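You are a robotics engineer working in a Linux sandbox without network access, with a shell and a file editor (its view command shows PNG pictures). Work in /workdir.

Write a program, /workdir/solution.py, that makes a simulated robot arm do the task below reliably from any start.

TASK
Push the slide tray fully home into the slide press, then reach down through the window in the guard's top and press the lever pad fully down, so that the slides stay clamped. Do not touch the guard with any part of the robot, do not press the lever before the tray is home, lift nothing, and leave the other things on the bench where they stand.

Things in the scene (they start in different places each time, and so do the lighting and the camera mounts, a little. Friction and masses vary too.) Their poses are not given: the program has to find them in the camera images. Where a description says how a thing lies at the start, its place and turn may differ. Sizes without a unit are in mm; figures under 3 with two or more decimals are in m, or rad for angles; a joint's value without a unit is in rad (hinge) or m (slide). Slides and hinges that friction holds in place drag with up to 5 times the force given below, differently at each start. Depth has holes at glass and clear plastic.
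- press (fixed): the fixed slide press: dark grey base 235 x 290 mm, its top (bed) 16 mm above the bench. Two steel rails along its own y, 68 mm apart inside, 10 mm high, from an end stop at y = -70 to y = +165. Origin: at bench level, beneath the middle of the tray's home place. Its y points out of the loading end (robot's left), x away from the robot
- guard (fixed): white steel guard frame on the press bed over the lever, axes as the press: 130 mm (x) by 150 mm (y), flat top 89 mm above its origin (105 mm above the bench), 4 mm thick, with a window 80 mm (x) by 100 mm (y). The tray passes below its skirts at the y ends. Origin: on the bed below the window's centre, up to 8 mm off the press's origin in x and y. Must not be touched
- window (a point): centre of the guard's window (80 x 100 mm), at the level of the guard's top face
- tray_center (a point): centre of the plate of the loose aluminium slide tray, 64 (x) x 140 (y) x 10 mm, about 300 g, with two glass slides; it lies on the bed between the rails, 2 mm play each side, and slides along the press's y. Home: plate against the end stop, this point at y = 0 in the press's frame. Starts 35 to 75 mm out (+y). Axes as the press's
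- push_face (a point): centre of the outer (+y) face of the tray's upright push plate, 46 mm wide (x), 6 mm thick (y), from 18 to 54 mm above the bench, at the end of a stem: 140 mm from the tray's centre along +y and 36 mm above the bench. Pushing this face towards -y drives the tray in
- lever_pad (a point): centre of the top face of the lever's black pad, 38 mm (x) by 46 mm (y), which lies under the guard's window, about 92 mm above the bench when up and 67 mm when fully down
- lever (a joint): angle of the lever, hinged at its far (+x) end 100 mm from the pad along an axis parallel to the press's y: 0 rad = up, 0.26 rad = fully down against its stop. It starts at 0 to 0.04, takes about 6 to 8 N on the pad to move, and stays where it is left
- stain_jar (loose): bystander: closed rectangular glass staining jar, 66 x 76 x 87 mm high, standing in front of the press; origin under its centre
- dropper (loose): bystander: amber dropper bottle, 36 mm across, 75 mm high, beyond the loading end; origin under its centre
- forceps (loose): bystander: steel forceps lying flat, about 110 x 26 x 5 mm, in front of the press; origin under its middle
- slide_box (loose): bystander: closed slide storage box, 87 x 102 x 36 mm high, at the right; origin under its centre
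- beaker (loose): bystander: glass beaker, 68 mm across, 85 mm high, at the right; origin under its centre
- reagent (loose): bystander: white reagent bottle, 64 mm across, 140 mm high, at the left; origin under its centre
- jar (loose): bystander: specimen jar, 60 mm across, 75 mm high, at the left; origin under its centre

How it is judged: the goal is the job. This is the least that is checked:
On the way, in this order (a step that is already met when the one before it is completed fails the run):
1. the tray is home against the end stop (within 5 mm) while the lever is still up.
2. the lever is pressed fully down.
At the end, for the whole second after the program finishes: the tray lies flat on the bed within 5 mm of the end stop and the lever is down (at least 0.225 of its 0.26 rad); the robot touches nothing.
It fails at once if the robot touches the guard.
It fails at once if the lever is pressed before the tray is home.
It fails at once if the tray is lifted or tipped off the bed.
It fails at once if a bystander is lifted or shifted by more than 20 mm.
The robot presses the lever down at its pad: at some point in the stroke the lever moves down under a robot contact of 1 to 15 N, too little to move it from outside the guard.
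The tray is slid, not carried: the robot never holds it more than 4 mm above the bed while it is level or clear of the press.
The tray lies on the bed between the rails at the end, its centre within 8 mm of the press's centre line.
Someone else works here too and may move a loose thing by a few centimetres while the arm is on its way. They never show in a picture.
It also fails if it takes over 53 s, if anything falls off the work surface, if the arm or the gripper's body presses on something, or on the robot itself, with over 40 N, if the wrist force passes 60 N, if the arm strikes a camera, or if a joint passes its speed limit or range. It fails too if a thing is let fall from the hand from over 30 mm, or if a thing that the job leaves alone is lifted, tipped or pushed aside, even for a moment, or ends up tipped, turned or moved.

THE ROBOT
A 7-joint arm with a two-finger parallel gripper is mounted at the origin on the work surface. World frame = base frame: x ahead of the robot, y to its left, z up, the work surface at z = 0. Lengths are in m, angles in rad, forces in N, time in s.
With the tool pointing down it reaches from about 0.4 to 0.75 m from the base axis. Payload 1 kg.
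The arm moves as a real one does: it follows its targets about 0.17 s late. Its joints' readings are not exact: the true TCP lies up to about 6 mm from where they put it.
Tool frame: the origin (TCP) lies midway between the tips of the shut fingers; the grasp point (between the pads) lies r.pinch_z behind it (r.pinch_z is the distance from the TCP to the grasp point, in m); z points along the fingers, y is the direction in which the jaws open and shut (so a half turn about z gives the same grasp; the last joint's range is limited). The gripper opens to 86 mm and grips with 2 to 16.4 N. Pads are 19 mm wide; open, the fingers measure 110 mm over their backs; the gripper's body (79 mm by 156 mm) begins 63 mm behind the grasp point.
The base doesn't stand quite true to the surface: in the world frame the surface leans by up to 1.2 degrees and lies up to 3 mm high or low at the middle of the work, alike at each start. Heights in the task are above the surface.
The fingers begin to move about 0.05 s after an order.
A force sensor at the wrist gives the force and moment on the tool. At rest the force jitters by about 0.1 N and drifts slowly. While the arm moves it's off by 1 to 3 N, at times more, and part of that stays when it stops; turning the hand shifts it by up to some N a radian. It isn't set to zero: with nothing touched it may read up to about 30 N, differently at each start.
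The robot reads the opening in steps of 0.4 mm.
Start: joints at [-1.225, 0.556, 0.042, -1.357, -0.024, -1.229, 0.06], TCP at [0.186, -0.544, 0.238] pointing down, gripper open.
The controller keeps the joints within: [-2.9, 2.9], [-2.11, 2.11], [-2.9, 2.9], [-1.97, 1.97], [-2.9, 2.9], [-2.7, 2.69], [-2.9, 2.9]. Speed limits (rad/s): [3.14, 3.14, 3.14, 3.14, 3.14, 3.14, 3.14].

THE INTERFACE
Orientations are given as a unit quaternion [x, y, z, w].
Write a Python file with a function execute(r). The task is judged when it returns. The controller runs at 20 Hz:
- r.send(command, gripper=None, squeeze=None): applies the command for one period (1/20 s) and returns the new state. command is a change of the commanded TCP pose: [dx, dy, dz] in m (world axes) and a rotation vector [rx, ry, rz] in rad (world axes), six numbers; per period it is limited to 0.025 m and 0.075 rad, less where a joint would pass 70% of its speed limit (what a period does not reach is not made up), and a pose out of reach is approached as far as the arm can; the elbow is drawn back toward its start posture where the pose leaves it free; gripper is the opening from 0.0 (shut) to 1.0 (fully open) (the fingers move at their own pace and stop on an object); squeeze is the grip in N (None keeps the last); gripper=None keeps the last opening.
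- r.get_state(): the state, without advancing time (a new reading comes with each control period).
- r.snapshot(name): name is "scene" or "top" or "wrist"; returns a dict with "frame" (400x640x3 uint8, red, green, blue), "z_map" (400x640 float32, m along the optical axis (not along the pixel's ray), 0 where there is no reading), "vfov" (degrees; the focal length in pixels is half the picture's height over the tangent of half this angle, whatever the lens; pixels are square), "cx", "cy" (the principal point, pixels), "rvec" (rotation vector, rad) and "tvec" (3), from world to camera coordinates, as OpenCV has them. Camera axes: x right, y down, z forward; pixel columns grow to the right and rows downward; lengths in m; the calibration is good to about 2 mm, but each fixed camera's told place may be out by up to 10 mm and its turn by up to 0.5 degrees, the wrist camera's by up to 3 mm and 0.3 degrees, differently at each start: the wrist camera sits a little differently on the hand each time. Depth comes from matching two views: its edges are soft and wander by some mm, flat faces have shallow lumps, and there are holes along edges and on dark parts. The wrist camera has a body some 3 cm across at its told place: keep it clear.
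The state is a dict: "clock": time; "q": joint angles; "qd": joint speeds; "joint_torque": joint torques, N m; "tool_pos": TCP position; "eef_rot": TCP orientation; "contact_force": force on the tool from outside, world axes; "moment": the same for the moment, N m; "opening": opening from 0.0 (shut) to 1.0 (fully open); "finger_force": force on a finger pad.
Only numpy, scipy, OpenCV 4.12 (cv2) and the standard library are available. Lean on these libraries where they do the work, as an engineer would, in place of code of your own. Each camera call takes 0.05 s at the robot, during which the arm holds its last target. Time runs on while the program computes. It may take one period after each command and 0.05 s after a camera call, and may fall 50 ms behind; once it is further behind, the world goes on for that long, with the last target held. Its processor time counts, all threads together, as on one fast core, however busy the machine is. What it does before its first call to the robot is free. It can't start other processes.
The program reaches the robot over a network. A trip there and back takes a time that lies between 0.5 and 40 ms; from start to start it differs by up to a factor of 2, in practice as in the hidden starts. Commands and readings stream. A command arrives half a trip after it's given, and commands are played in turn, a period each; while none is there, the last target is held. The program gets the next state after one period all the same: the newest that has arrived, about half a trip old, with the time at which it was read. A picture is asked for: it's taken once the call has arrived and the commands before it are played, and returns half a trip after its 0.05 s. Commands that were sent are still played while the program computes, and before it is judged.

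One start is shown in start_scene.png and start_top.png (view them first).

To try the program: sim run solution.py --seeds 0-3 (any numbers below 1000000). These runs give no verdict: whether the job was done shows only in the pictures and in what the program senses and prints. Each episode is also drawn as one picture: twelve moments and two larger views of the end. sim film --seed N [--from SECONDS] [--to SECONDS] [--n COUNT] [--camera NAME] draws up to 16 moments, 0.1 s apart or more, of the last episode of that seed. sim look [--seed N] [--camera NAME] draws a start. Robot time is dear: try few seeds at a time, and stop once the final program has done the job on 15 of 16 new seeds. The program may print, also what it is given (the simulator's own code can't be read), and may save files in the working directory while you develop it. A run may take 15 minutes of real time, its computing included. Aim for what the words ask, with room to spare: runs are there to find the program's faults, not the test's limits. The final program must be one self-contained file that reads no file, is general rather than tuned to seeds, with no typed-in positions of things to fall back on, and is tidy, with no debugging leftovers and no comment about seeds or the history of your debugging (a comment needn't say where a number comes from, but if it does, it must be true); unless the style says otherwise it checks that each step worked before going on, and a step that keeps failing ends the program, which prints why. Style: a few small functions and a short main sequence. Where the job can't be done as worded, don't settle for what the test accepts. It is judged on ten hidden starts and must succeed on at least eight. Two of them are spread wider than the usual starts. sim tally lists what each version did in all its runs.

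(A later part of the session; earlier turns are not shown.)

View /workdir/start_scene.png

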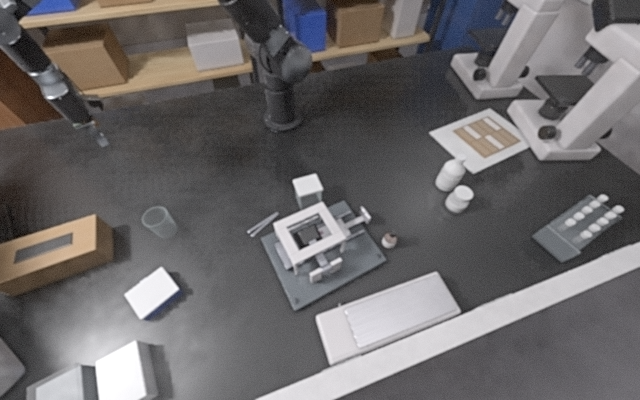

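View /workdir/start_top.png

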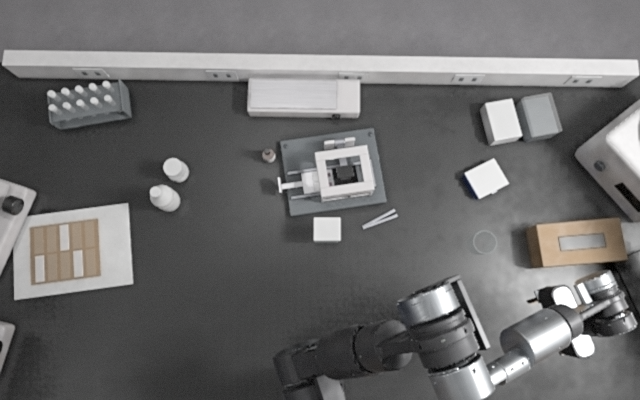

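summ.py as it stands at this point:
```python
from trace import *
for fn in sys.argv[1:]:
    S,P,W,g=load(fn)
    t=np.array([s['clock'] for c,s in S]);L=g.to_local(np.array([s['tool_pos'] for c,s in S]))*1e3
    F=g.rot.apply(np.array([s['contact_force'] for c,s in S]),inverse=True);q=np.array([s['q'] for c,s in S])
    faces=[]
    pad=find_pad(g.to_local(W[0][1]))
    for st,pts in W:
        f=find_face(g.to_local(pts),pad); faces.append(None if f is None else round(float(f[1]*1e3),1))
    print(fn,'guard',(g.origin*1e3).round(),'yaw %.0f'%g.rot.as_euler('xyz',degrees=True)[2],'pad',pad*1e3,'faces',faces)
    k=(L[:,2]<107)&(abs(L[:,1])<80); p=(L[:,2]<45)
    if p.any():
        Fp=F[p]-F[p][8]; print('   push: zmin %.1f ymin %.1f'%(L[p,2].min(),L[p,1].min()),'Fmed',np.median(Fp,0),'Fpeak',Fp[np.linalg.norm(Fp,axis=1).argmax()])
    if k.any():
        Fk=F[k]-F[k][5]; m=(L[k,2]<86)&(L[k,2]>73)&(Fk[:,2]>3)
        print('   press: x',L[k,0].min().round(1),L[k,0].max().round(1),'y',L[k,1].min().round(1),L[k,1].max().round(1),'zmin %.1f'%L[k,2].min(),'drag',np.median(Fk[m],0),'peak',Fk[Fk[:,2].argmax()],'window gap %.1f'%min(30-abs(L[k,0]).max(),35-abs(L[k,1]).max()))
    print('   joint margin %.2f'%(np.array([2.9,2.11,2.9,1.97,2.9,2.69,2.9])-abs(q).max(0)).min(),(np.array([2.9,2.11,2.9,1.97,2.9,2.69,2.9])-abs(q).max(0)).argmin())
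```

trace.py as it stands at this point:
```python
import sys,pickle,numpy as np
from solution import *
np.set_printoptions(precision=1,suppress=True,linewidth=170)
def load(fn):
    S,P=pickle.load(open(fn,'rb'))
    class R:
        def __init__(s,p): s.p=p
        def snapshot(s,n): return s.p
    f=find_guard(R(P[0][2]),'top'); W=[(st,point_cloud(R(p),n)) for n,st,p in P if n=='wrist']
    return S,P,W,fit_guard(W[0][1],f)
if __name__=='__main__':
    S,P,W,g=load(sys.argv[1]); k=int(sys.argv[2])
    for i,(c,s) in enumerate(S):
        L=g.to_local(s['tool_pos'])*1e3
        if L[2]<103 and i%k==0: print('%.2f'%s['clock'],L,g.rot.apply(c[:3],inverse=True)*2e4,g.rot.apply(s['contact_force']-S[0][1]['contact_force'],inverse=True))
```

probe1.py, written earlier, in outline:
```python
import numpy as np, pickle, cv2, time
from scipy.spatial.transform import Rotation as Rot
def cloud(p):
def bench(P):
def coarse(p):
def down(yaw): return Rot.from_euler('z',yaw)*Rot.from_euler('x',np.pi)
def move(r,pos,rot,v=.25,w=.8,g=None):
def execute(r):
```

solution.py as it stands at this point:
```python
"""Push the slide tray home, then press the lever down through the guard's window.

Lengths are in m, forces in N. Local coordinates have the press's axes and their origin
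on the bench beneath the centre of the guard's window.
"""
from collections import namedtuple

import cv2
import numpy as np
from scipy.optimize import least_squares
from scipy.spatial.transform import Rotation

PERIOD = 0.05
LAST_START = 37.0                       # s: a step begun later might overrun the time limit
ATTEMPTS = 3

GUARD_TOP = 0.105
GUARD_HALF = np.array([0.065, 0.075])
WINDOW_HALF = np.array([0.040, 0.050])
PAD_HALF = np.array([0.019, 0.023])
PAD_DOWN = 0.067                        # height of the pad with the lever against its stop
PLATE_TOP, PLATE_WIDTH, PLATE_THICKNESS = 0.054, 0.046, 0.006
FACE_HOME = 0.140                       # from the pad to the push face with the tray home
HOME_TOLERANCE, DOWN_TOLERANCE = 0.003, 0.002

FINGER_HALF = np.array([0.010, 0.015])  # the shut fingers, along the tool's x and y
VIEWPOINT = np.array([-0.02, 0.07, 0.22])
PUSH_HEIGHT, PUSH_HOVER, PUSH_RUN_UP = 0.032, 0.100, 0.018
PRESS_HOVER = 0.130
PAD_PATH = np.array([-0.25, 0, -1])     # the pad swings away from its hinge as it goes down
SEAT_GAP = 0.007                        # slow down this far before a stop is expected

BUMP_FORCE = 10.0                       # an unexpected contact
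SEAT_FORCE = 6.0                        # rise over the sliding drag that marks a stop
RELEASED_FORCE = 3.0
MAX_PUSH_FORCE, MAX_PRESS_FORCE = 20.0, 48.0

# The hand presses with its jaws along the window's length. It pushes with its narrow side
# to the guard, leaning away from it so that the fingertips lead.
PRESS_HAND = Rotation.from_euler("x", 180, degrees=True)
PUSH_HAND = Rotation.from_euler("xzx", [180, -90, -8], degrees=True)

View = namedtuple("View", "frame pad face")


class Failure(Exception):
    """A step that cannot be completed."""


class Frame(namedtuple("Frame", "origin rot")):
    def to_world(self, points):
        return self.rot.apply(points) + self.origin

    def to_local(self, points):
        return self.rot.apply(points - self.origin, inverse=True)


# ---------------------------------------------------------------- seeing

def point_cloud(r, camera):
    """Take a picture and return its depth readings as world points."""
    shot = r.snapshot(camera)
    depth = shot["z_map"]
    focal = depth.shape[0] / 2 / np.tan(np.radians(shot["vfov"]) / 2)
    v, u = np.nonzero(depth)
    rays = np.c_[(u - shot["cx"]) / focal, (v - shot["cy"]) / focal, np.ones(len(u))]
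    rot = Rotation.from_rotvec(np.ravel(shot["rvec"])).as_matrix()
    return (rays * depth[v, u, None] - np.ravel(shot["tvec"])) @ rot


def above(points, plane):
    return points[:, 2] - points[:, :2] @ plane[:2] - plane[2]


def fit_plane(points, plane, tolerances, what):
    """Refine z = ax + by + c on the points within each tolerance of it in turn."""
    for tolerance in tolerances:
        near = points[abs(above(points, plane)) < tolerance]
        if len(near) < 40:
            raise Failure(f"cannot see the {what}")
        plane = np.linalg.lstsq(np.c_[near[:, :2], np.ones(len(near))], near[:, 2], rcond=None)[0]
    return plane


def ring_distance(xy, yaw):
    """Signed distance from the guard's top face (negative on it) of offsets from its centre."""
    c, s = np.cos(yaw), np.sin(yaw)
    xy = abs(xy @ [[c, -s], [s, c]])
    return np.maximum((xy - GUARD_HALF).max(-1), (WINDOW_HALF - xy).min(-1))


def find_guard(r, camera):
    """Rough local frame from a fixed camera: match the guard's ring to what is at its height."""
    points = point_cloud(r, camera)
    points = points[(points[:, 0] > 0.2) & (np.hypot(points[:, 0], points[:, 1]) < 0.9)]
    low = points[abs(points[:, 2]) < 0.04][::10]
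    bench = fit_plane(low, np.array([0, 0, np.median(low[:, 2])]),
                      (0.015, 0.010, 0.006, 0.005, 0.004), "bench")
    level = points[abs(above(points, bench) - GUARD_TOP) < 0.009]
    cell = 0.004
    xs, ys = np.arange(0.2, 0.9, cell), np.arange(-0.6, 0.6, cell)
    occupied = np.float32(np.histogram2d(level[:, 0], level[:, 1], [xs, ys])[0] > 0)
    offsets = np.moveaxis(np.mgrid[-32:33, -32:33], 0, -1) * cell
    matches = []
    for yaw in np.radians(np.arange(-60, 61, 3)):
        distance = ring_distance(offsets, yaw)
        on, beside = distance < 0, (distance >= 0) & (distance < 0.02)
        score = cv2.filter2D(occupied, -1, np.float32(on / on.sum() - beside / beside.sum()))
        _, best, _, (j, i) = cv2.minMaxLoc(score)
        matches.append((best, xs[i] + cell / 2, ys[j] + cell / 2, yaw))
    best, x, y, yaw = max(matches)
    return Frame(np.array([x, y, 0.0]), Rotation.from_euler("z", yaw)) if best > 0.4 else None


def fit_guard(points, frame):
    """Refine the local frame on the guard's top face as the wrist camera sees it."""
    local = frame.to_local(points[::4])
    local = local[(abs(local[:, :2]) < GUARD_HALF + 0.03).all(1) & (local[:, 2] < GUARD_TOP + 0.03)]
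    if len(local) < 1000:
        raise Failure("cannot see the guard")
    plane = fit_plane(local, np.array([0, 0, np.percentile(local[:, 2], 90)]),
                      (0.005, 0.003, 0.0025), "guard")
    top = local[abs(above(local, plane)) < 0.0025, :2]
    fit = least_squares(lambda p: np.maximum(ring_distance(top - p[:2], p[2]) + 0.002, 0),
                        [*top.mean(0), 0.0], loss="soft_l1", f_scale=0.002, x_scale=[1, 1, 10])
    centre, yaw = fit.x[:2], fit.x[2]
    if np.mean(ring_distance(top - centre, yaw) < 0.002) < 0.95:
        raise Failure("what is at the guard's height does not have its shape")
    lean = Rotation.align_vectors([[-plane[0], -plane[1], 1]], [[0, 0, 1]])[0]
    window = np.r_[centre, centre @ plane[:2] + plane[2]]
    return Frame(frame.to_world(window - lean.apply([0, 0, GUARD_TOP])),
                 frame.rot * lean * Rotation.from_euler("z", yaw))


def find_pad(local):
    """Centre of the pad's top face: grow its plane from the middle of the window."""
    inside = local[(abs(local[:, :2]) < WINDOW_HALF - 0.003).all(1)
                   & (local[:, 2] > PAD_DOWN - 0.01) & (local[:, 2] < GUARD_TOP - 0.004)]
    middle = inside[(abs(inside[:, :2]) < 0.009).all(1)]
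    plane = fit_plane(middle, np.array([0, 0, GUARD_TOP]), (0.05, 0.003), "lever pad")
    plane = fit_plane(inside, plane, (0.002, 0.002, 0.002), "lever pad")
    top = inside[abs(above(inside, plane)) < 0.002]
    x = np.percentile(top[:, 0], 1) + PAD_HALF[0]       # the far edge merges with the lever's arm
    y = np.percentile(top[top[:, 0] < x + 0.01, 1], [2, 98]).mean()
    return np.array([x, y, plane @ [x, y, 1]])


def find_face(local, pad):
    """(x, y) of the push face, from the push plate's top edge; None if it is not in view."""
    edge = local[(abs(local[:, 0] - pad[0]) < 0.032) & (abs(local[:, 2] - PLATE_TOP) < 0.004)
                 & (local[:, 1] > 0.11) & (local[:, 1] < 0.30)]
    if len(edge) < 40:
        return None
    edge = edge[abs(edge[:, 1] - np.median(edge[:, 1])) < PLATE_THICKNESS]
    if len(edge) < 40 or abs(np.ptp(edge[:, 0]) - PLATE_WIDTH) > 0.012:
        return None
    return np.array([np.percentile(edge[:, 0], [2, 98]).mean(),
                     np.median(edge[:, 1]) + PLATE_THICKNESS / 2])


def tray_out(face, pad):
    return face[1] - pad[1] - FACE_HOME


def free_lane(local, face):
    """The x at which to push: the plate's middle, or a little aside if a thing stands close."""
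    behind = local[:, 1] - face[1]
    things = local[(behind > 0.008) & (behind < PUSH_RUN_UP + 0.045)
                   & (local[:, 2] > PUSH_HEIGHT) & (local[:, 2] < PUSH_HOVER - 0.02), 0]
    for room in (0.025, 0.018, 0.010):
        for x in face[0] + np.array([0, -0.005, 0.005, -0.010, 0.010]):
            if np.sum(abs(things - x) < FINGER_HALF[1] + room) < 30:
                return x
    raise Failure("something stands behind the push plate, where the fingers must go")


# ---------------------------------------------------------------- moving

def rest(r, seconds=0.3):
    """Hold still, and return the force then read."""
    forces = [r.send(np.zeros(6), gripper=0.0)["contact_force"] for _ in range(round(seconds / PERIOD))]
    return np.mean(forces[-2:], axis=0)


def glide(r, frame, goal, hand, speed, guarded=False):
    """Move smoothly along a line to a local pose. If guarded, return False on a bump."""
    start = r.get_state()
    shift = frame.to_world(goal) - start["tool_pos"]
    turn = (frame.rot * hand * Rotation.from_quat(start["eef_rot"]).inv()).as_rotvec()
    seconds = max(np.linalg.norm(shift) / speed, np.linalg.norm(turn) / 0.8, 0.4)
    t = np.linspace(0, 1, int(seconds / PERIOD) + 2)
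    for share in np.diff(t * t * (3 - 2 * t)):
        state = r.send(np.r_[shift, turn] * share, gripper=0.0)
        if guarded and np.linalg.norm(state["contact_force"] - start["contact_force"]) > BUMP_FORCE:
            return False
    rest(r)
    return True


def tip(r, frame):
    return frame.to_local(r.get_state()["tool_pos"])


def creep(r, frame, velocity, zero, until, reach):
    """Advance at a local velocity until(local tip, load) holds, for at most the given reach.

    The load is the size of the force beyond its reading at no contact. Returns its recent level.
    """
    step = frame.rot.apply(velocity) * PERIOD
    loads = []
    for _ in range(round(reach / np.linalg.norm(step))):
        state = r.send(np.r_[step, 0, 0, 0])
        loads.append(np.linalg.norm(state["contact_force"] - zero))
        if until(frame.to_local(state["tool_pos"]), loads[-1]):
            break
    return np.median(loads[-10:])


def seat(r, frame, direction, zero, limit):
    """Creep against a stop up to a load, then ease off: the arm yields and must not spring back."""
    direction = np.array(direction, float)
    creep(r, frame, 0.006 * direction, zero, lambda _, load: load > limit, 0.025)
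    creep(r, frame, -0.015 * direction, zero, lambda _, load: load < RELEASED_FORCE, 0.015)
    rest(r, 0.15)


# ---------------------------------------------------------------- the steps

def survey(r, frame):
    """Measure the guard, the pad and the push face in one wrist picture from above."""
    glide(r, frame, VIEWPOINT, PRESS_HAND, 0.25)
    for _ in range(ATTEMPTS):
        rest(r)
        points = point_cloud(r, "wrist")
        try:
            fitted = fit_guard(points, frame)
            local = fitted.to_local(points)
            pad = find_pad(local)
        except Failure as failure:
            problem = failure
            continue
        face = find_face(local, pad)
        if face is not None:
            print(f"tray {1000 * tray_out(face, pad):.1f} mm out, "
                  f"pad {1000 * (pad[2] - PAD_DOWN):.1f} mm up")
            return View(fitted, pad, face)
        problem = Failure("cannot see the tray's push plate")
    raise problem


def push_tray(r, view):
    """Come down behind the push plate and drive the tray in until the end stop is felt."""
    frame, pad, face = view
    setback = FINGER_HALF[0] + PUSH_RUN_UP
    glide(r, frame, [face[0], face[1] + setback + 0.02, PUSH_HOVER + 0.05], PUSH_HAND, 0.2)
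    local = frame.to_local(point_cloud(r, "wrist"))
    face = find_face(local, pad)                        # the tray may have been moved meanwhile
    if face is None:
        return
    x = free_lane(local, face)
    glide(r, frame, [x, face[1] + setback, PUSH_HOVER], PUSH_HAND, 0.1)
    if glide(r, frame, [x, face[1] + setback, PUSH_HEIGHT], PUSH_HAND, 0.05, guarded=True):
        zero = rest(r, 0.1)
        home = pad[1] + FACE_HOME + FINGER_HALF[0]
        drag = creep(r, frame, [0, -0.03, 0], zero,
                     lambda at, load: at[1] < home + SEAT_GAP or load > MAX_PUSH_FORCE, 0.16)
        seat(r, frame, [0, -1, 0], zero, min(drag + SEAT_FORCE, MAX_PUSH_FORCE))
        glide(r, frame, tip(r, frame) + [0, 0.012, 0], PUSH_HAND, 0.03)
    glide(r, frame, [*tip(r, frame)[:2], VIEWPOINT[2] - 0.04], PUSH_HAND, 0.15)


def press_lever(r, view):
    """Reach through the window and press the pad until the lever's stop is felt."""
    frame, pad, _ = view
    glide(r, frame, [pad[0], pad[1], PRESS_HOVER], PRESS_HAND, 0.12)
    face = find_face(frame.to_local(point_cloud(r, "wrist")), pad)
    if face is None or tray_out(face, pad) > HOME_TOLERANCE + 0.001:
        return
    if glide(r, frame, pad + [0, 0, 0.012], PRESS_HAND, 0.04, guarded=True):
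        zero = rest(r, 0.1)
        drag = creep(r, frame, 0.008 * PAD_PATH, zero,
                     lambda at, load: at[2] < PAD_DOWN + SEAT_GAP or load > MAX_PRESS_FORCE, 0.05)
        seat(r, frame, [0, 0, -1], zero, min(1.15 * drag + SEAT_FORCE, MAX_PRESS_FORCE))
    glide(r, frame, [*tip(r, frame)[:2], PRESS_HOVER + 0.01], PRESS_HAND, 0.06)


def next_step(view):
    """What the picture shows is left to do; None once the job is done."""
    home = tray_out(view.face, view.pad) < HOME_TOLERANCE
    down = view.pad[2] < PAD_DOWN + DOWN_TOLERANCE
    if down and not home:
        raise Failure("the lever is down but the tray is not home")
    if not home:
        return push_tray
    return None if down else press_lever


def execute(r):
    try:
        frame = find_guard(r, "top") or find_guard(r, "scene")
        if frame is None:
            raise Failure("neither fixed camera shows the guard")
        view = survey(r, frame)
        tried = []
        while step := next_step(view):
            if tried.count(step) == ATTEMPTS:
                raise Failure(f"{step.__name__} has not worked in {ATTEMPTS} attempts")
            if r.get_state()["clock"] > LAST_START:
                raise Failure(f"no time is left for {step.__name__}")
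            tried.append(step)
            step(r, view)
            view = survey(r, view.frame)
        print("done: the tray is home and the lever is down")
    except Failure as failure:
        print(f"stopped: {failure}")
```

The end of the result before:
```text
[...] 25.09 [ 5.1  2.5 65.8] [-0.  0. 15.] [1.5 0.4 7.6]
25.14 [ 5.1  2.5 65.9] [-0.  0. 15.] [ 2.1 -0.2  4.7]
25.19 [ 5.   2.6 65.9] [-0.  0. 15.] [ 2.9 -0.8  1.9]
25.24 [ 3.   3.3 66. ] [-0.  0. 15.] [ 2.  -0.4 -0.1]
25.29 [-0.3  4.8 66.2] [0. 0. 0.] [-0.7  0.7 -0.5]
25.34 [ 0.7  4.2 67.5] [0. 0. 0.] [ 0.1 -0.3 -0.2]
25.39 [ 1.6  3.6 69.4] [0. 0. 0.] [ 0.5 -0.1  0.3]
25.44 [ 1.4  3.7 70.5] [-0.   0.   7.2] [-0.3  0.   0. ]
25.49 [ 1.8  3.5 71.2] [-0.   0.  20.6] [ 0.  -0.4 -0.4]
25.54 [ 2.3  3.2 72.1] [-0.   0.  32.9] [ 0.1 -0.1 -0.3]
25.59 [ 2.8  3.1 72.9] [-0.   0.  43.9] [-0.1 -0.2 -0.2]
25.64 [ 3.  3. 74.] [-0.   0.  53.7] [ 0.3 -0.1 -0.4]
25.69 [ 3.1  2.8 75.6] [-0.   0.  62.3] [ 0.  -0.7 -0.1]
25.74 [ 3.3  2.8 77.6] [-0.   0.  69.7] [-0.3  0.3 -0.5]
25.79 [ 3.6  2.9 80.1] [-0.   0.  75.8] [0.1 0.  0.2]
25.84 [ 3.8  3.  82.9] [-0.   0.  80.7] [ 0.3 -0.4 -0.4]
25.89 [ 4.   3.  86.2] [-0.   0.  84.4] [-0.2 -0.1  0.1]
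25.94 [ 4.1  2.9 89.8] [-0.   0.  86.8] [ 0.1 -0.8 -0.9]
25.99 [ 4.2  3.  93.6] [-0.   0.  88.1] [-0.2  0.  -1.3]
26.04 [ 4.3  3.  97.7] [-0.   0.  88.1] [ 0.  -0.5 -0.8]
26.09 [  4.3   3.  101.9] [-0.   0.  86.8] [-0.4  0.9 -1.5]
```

```bash
cd /workdir; for s in $(seq 100 129); do sim look --seed $s --camera top; done | awk '{print $2}' > looks.txt; python3 -c "
import cv2,numpy as np
I=[cv2.imread(f.strip())[70:400,130:480] for f in open('looks.txt')]
cv2.imwrite('pics/a.png',np.vstack([np.hstack(I[i:i+6]) for i in range(0,30,6)]))"
```

View /workdir/pics/a.png

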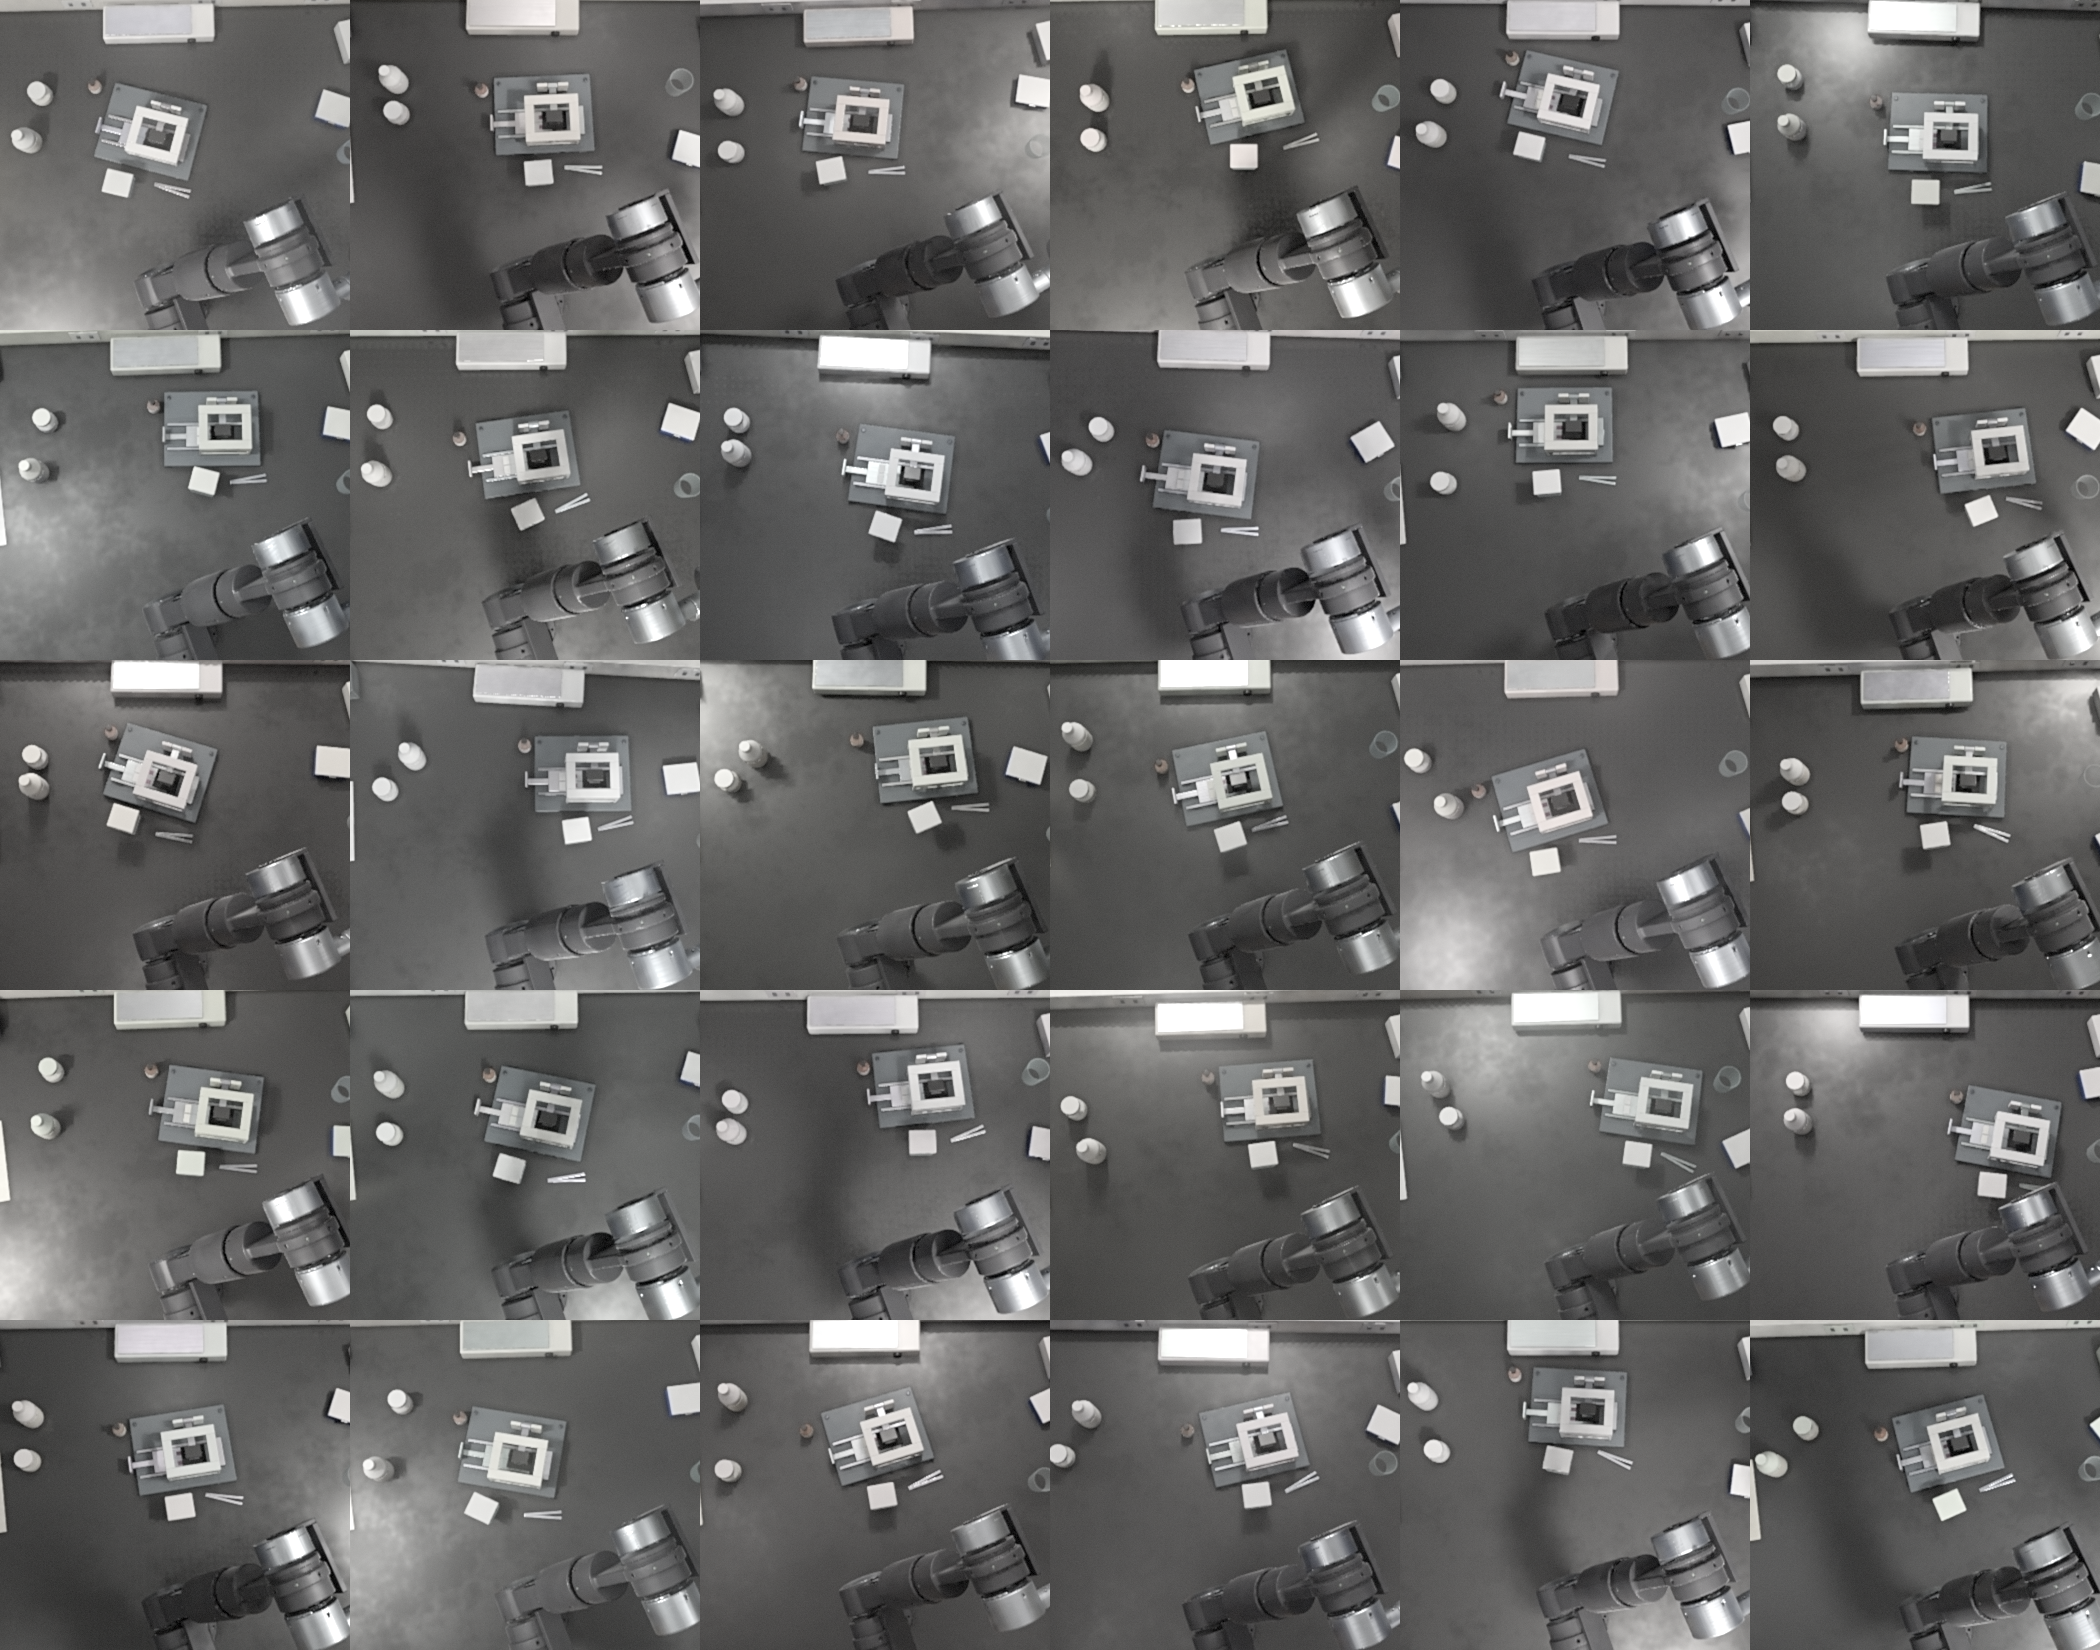

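```bash
cd /workdir; python3 - <<'E'
s=open('solution.py').read()
a=s.index('def glide('); b=s.index('def tip(')
s=s[:a]+'''def arc(start, end, shares):
    """Points on a path that swings round the base, so that the elbow need not fold on the way."""
    first, last = (np.array([np.hypot(x, y), np.arctan2(y, x), z]) for x, y, z in (start, end))
    radius, bearing, z = (first + np.outer(shares, last - first)).T
    return np.c_[radius * np.cos(bearing), radius * np.sin(bearing), z]


def glide(r, frame, goal, hand, speed, guarded=False):
    """Move smoothly to a local pose. If guarded, stop on a bump and return False."""
    start = r.get_state()
    end = frame.to_world(goal)
    turn = (frame.rot * hand * Rotation.from_quat(start["eef_rot"]).inv()).as_rotvec()
    seconds = max(np.linalg.norm(end - start["tool_pos"]) / speed, np.linalg.norm(turn) / TURN_RATE, 0.4)
    t = np.linspace(0, 1, int(seconds / PERIOD) + 2)
    shares = t * t * (3 - 2 * t)
    for command in np.diff(np.c_[arc(start["tool_pos"], end, shares), np.outer(shares, turn)], axis=0):
        state = r.send(command, gripper=0.0)
        if guarded and np.linalg.norm(state["contact_force"] - start["contact_force"]) > BUMP_FORCE:
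            return False
    rest(r)
    return True


'''+s[b:]
s=s.replace("ATTEMPTS = 3\n","ATTEMPTS = 3\nTURN_RATE = 0.8                         # rad/s\n")
open('solution.py','w').write(s)
E
cat solution.py harness_tail.py > dev.py; for s in 116 123 108; do sim run dev.py --seeds $s; done; python3 summ.py $(ls -tr data/run*|tail -3)
```

```text
seed 116: ran (30.6 s, 0.19 s of it while the program computed)
  peaks (forces smoothed over 0.04 s; joint_speed as a share of its limit): {'wrist_N': 18.01, 'joint_speed': 0.46}
  printed:
    tray 53.0 mm out, pad 22.9 mm up
    tray -1.5 mm out, pad 23.1 mm up
    tray -1.4 mm out, pad -0.2 mm up
    done: the tray is home and the lever is down
    data/run_4841.pkl
seed 116 drawn, picture: /workdir/pics/film_10_116.png
1 run
seed 123: ran (30.54 s, 0.24 s of it while the program computed)
  peaks (forces smoothed over 0.04 s; joint_speed as a share of its limit): {'wrist_N': 19.22, 'joint_speed': 0.46}
  printed:
    tray 68.6 mm out, pad 22.7 mm up
    tray -1.8 mm out, pad 22.7 mm up
    tray -1.8 mm out, pad -0.3 mm up
    done: the tray is home and the lever is down
    data/run_5069.pkl
seed 123 drawn, picture: /workdir/pics/film_11_123.png
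1 run
seed 108: ran (30.22 s, 0.17 s of it while the program computed)
  peaks (forces smoothed over 0.04 s; joint_speed as a share of its limit): {'wrist_N': 19.98, 'joint_speed': 0.46}
  printed:
    tray 58.3 mm out, pad 22.6 mm up
    tray -0.9 mm out, pad 22.5 mm up
    tray -1.2 mm out, pad -0.3 mm up
    done: the tray is home and the lever is down
    data/run_5167.pkl
seed 108 drawn, picture: /workdir/pics/film_12_108.png
1 run
data/run_4841.pkl guard [451.  61.  -2.] yaw 15 pad [ 5.5 -1.1 89.9] faces [191.9, 188.1, 137.2, 136.1, 137.0]
   push: zmin 27.9 ymin 144.6 Fmed [ 0.   0.3 -0.2] Fpeak [-1.8  7.1  3.6]
   press: x -6.6 5.3 y -1.4 -0.5 zmin 67.5 drag [-0.8  0.6  6.7] peak [-2.6  2.  17.8] window gap 23.4
   joint margin 0.04 3
data/run_5069.pkl guard [ 433. -259.   -2.] yaw -11 pad [10.4 -4.6 89.7] faces [203.9, 203.9, 133.4, 132.4, 133.4]
   push: zmin 28.7 ymin 142.2 Fmed [-0.3  0.4 -0.2] Fpeak [-1.7  7.1  3.9]
   press: x -1.7 11.2 y -4.4 -2.8 zmin 65.7 drag [-1.1  1.6  8.7] peak [-3.   3.1 18.7] window gap 18.8
   joint margin 0.11 3
data/run_5167.pkl guard [464. -85.  -4.] yaw -6 pad [ 9.3  7.1 89.6] faces [205.3, 206.9, 146.0, 144.7, 145.7]
   push: zmin 27.9 ymin 154.3 Fmed [-0.3  0.1 -0.2] Fpeak [-1.9  7.   2.2]
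   press: x -0.7 11.4 y 7.8 8.6 zmin 68.9 drag [-1.3  0.7  8.5] peak [-3.   2.4 19.7] window gap 18.6
   joint margin 0.10 3
```

```bash
cd /workdir; python3 - <<'E'
from trace import *
import glob
np.set_printoptions(precision=3)
S,P,W,g=load('data/run_4841.pkl')
for c,s in S[::20]: print('%.1f'%s['clock'],s['tool_pos'],'r=%.3f'%np.hypot(*s['tool_pos'][:2]),s['q'])
A=[s for f in glob.glob('data/run*') for c,s in pickle.load(open(f,'rb'))[0][::5]]
p=np.array([s['tool_pos'] for s in A]);z=Rotation.from_quat([s['eef_rot'] for s in A]).apply([0,0,1]);q=np.array([s['q'] for s in A])
def model(x,p,z):
    w=p-x[0]*z; d=np.hypot(np.hypot(w[:,0],w[:,1])-x[5],w[:,2]-x[1]); return np.polyval(x[2:5],d-.5)
f=least_squares(lambda x:model(x,p,z)-q[:,3],[.3,.3,0,3,-1.7,0]);print(f.x,np.std(f.fun),abs(f.fun).max())
for zz in (.03,.067,.15,.22):
  for t in (0,8,15):
    rr=np.arange(.34,.5,.02);print(zz,t,model(f.x,np.c_[rr,0*rr,0*rr+zz],np.tile([-np.sin(np.radians(t)),0,-np.cos(np.radians(t))],(len(rr),1))))
print(rr)
# tall things near the push
class R:
    def __init__(s,p): s.p=p
    def snapshot(s,n): return s.p
T=point_cloud(R(P[0][2]),'top');f0=find_guard(R(P[0][2]),'top');L=f0.to_local(T);k=(L[:,2]>.05)&(L[:,1]>.24)&(L[:,1]<.5)&(abs(L[:,0])<.15)
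print(np.percentile(L[k],[1,50,99],axis=0))
ims=[p['frame'][...,::-1] for n,s,p in P]
cv2.imwrite('pics/a.png',np.vstack([np.hstack([ims[0],ims[-1]]),np.hstack(ims[1:3])]))
E
sim film --seed 116 --from 5 --to 16 --n 8
```

View /workdir/pics/a.png

View /workdir/pics/film_10_116.png

```text
0.3 [ 0.187 -0.544  0.238] r=0.575 [-1.225  0.556  0.044 -1.357 -0.022 -1.229  0.06 ]
1.3 [ 0.334 -0.427  0.236] r=0.542 [-0.935  0.474  0.11  -1.5   -0.054 -1.168  0.102]
2.3 [ 0.461 -0.06   0.228] r=0.465 [-0.283  0.297  0.268 -1.8   -0.091 -1.051  0.184]
3.3 [0.401 0.128 0.223] r=0.421 [ 0.172  0.22   0.242 -1.923 -0.068 -0.999  0.183]
4.4 [0.4   0.146 0.212] r=0.426 [ 0.326  0.267  0.109 -1.898 -0.049 -0.97   0.372]
5.4 [0.396 0.256 0.163] r=0.472 [ 0.787  0.481 -0.125 -1.778 -0.067 -0.896  1.681]
6.5 [0.391 0.292 0.146] r=0.488 [ 0.902  0.567 -0.189 -1.712 -0.038 -0.904  2.079]
7.5 [0.393 0.268 0.094] r=0.476 [ 0.861  0.631 -0.183 -1.795 -0.035 -0.764  2.049]
8.5 [0.393 0.268 0.033] r=0.476 [ 0.85   0.738 -0.17  -1.827 -0.026 -0.627  2.056]
9.5 [0.394 0.257 0.027] r=0.471 [ 0.828  0.745 -0.169 -1.844 -0.025 -0.605  2.036]
10.5 [0.403 0.228 0.029] r=0.463 [ 0.776  0.729 -0.176 -1.878 -0.028 -0.576  1.979]
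11.5 [0.41  0.204 0.029] r=0.458 [ 0.731  0.721 -0.181 -1.901 -0.028 -0.554  1.928]
12.5 [0.411 0.2   0.029] r=0.457 [ 0.721  0.719 -0.181 -1.905 -0.024 -0.549  1.915]
13.5 [0.41  0.201 0.03 ] r=0.456 [ 0.73   0.719 -0.186 -1.903 -0.025 -0.555  1.926]
14.5 [0.404 0.215 0.032] r=0.457 [ 0.759  0.72  -0.184 -1.889 -0.022 -0.578  1.947]
15.5 [0.402 0.216 0.176] r=0.457 [ 0.781  0.469 -0.204 -1.775 -0.048 -0.933  1.937]
16.5 [0.411 0.18  0.195] r=0.449 [ 0.61   0.367 -0.098 -1.843 -0.08  -0.909  1.324]
17.5 [0.411 0.12  0.219] r=0.429 [ 0.32   0.268  0.03  -1.874 -0.018 -0.972  0.157]
18.6 [0.418 0.117 0.21 ] r=0.434 [ 0.33   0.3   -0.008 -1.862  0.01  -0.953  0.053]
19.7 [0.453 0.059 0.127] r=0.457 [ 0.212  0.478 -0.045 -1.882  0.037 -0.765 -0.109]
20.7 [0.454 0.06  0.1  ] r=0.458 [ 0.226  0.53  -0.063 -1.9    0.058 -0.693 -0.129]
21.7 [0.453 0.06  0.093] r=0.457 [ 0.235  0.543 -0.076 -1.905  0.071 -0.676 -0.141]
22.7 [0.452 0.059 0.087] r=0.455 [ 0.242  0.556 -0.087 -1.912  0.084 -0.656 -0.153]
23.7 [0.45  0.059 0.078] r=0.454 [ 0.248  0.571 -0.095 -1.92   0.096 -0.634 -0.165]
24.7 [0.449 0.059 0.071] r=0.453 [ 0.253  0.586 -0.102 -1.927  0.108 -0.61  -0.176]
25.7 [0.449 0.058 0.065] r=0.452 [ 0.254  0.597 -0.105 -1.929  0.114 -0.599 -0.182]
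26.7 [0.445 0.058 0.071] r=0.449 [ 0.257  0.585 -0.108 -1.93   0.114 -0.618 -0.181]
27.7 [0.446 0.058 0.133] r=0.450 [ 0.273  0.473 -0.127 -1.882  0.091 -0.764 -0.161]
28.7 [0.413 0.119 0.215] r=0.430 [ 0.441  0.315 -0.136 -1.834  0.055 -0.969  0.023]
[  0.414   0.086   4.855 -10.109   3.075  -1.289] 0.016893847028695137 0.06313309577523962
0.03 0 [-2.109 -2.083 -2.054 -2.02  -1.983 -1.943 -1.898 -1.85 ]
0.03 8 [-2.026 -1.99  -1.949 -1.905 -1.858 -1.806 -1.751 -1.692]
0.03 15 [-1.933 -1.888 -1.839 -1.786 -1.729 -1.669 -1.604 -1.536]
0.067 0 [-2.099 -2.071 -2.04  -2.006 -1.967 -1.925 -1.879 -1.83 ]
0.067 8 [-2.012 -1.974 -1.932 -1.887 -1.838 -1.785 -1.729 -1.669]
0.067 15 [-1.916 -1.87  -1.819 -1.765 -1.707 -1.646 -1.58  -1.511]
0.15 0 [-2.068 -2.037 -2.003 -1.965 -1.923 -1.877 -1.828 -1.775]
0.15 8 [-1.972 -1.93  -1.886 -1.837 -1.785 -1.729 -1.67  -1.606]
0.15 15 [-1.87  -1.82  -1.766 -1.709 -1.648 -1.584 -1.515 -1.444]
0.22 0 [-2.034 -2.    -1.962 -1.92  -1.875 -1.827 -1.774 -1.718]
0.22 8 [-1.928 -1.884 -1.836 -1.784 -1.729 -1.67  -1.608 -1.542]
0.22 15 [-1.82  -1.767 -1.71  -1.65  -1.587 -1.519 -1.448 -1.374]
[0.34 0.36 0.38 0.4  0.42 0.44 0.46 0.48]
[[0.056 0.277 0.052]
 [0.077 0.3   0.096]
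 [0.114 0.336 0.141]]
picture: /workdir/pics/part_0_116.png
```

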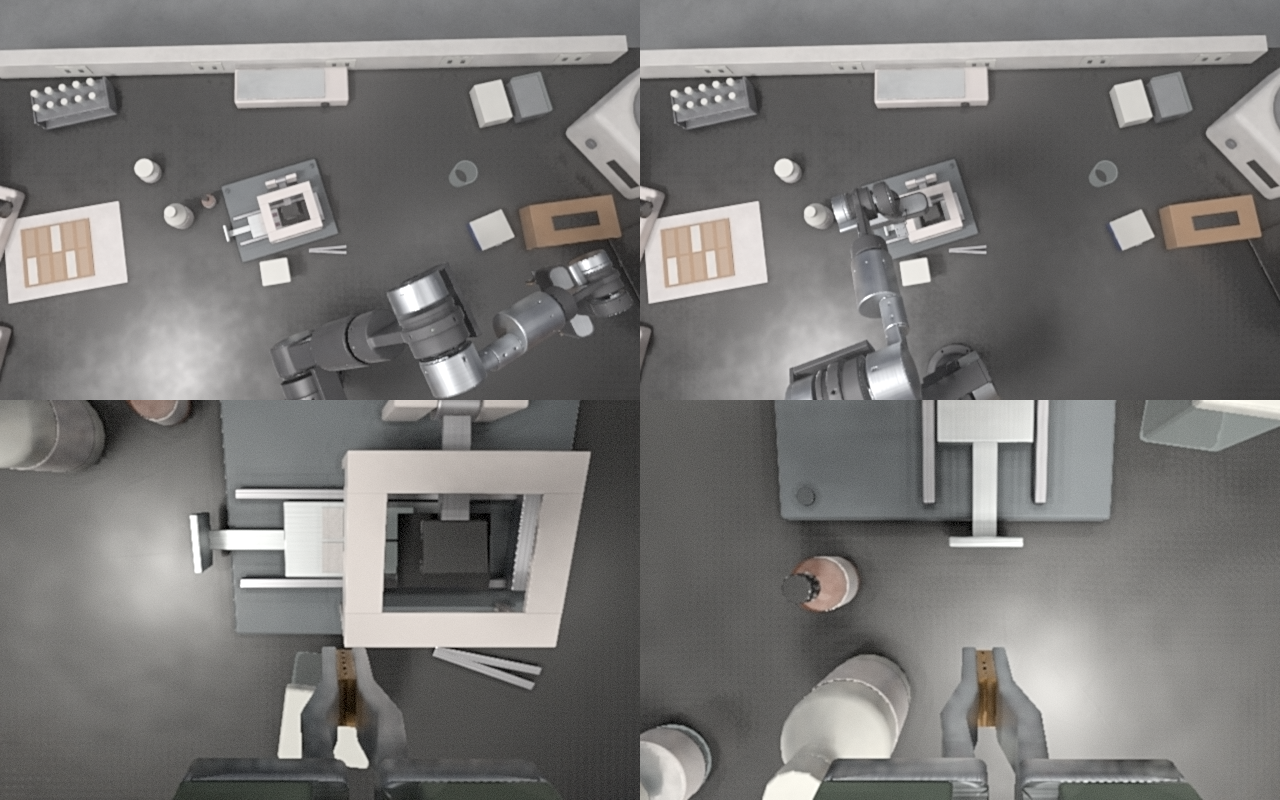

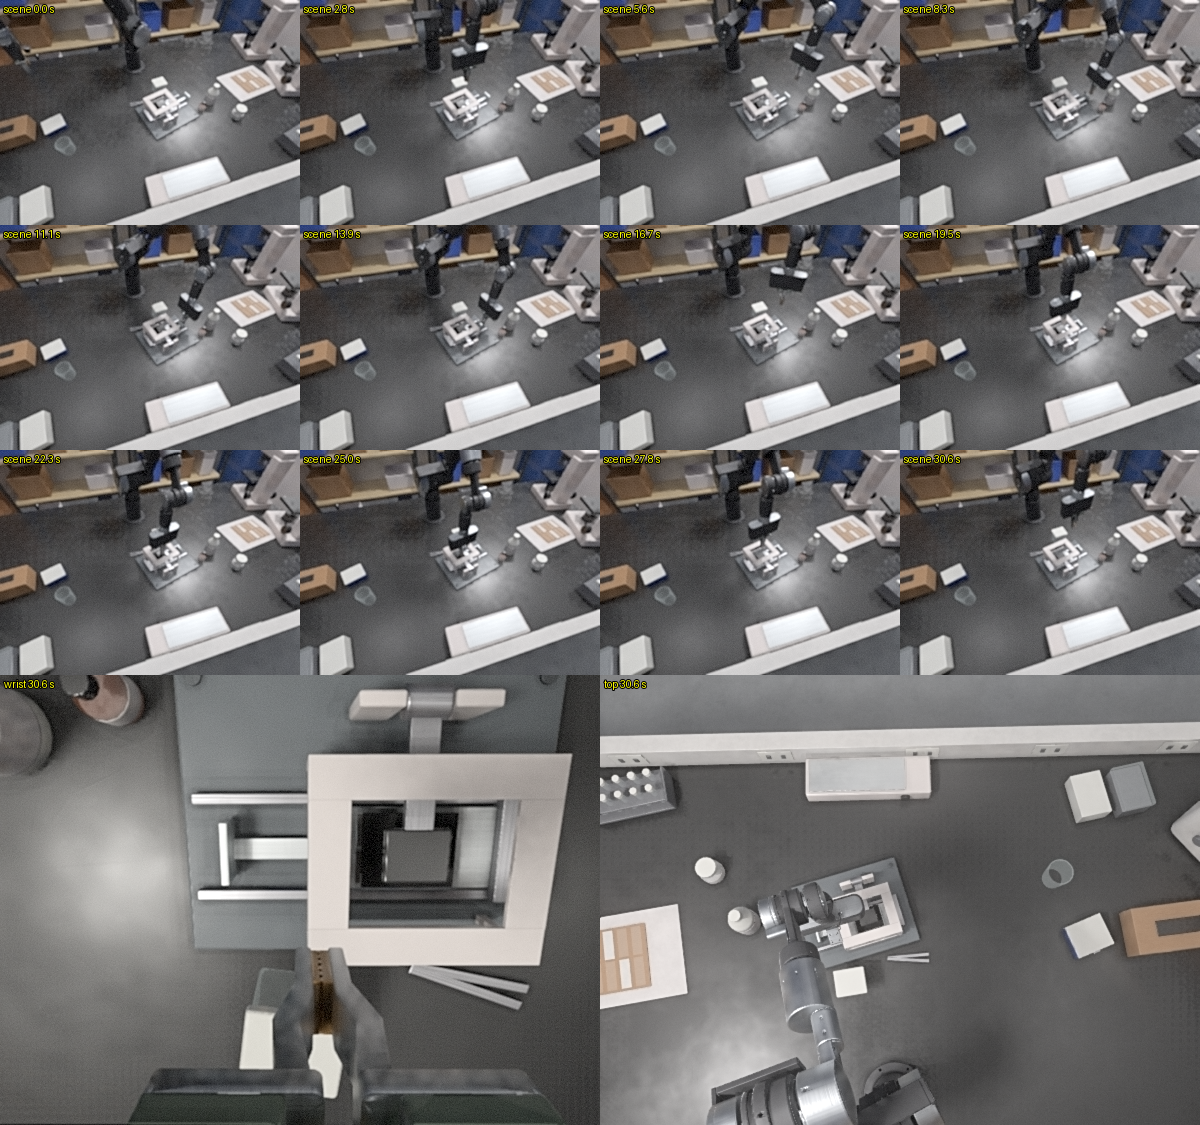

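```bash
cd /workdir; python3 - <<'E'
from probe1 import *
np.set_printoptions(precision=0,suppress=True,linewidth=150)
D=pickle.load(open('data/p1_538_-106.pkl','rb'))
ims=[]
for i in (0,1,3):
    d=D[i];s=d['s'];T=(np.vstack([cloud(d['scene'])])-s['tool_pos'])@Rot.from_quat(s['eef_rot']).as_matrix()*1e3
    T=T[(abs(T[:,:2])<120).all(1)&(T[:,2]<10)&(T[:,2]>-300)]
    im=np.zeros((640,1000,3),'u1')
    for p in T:
        cv2.circle(im,(int(250+2*p[0]),int(610+2*p[2])),1,(255,255,255),-1);cv2.circle(im,(int(750+2*p[1]),int(610+2*p[2])),1,(255,255,255),-1)
    for x in (250,750):
        for dx in (-80,-40,0,40,80): cv2.line(im,(x+2*dx,0),(x+2*dx,640),(0,90,0))
    for z in (0,-75,-150): cv2.line(im,(0,610+2*z),(1000,610+2*z),(0,90,0))
    ims.append(im)
cv2.imwrite('pics/a.png',cv2.resize(np.hstack(ims),None,fx=.66,fy=.66,interpolation=cv2.INTER_AREA))
from trace import *
S,P,W,g=load('data/run_4841.pkl');L=g.to_local(W[1][1])*1e3
L=L[(L[:,1]>255)&(L[:,0]>30)&(L[:,0]<130)&(L[:,2]<145)]
for z in range(20,145,10):
    k=abs(L[:,2]-z)<3
    if k.sum()>5: print(z,k.sum(),np.percentile(L[k,:2],1,axis=0),np.percentile(L[k,:2],99,axis=0))
E
```

View /workdir/pics/a.png

```text
20 176 [ 30.4 268.4] [110.8 331.9]
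30 255 [ 52.7 268.3] [120.  332.9]
40 279 [ 53.2 268.6] [106.6 325.9]
50 291 [ 53.2 268.7] [105.5 312.8]
60 339 [ 53.2 268.8] [117.  315.7]
70 441 [ 53.6 269.3] [112.2 309.9]
80 462 [ 54.  269.6] [119.6 311.2]
90 1220 [ 55.2 270.8] [113.  304.9]
100 1249 [ 61.  276.1] [108.9 301.4]
110 951 [ 58.3 282.4] [102.9 298.1]
120 229 [ 69.2 287.9] [100.5 296.7]
130 288 [ 73.9 286.2] [102.1 298.3]
140 1325 [ 75.3 286.3] [ 98.5 299.8]
```

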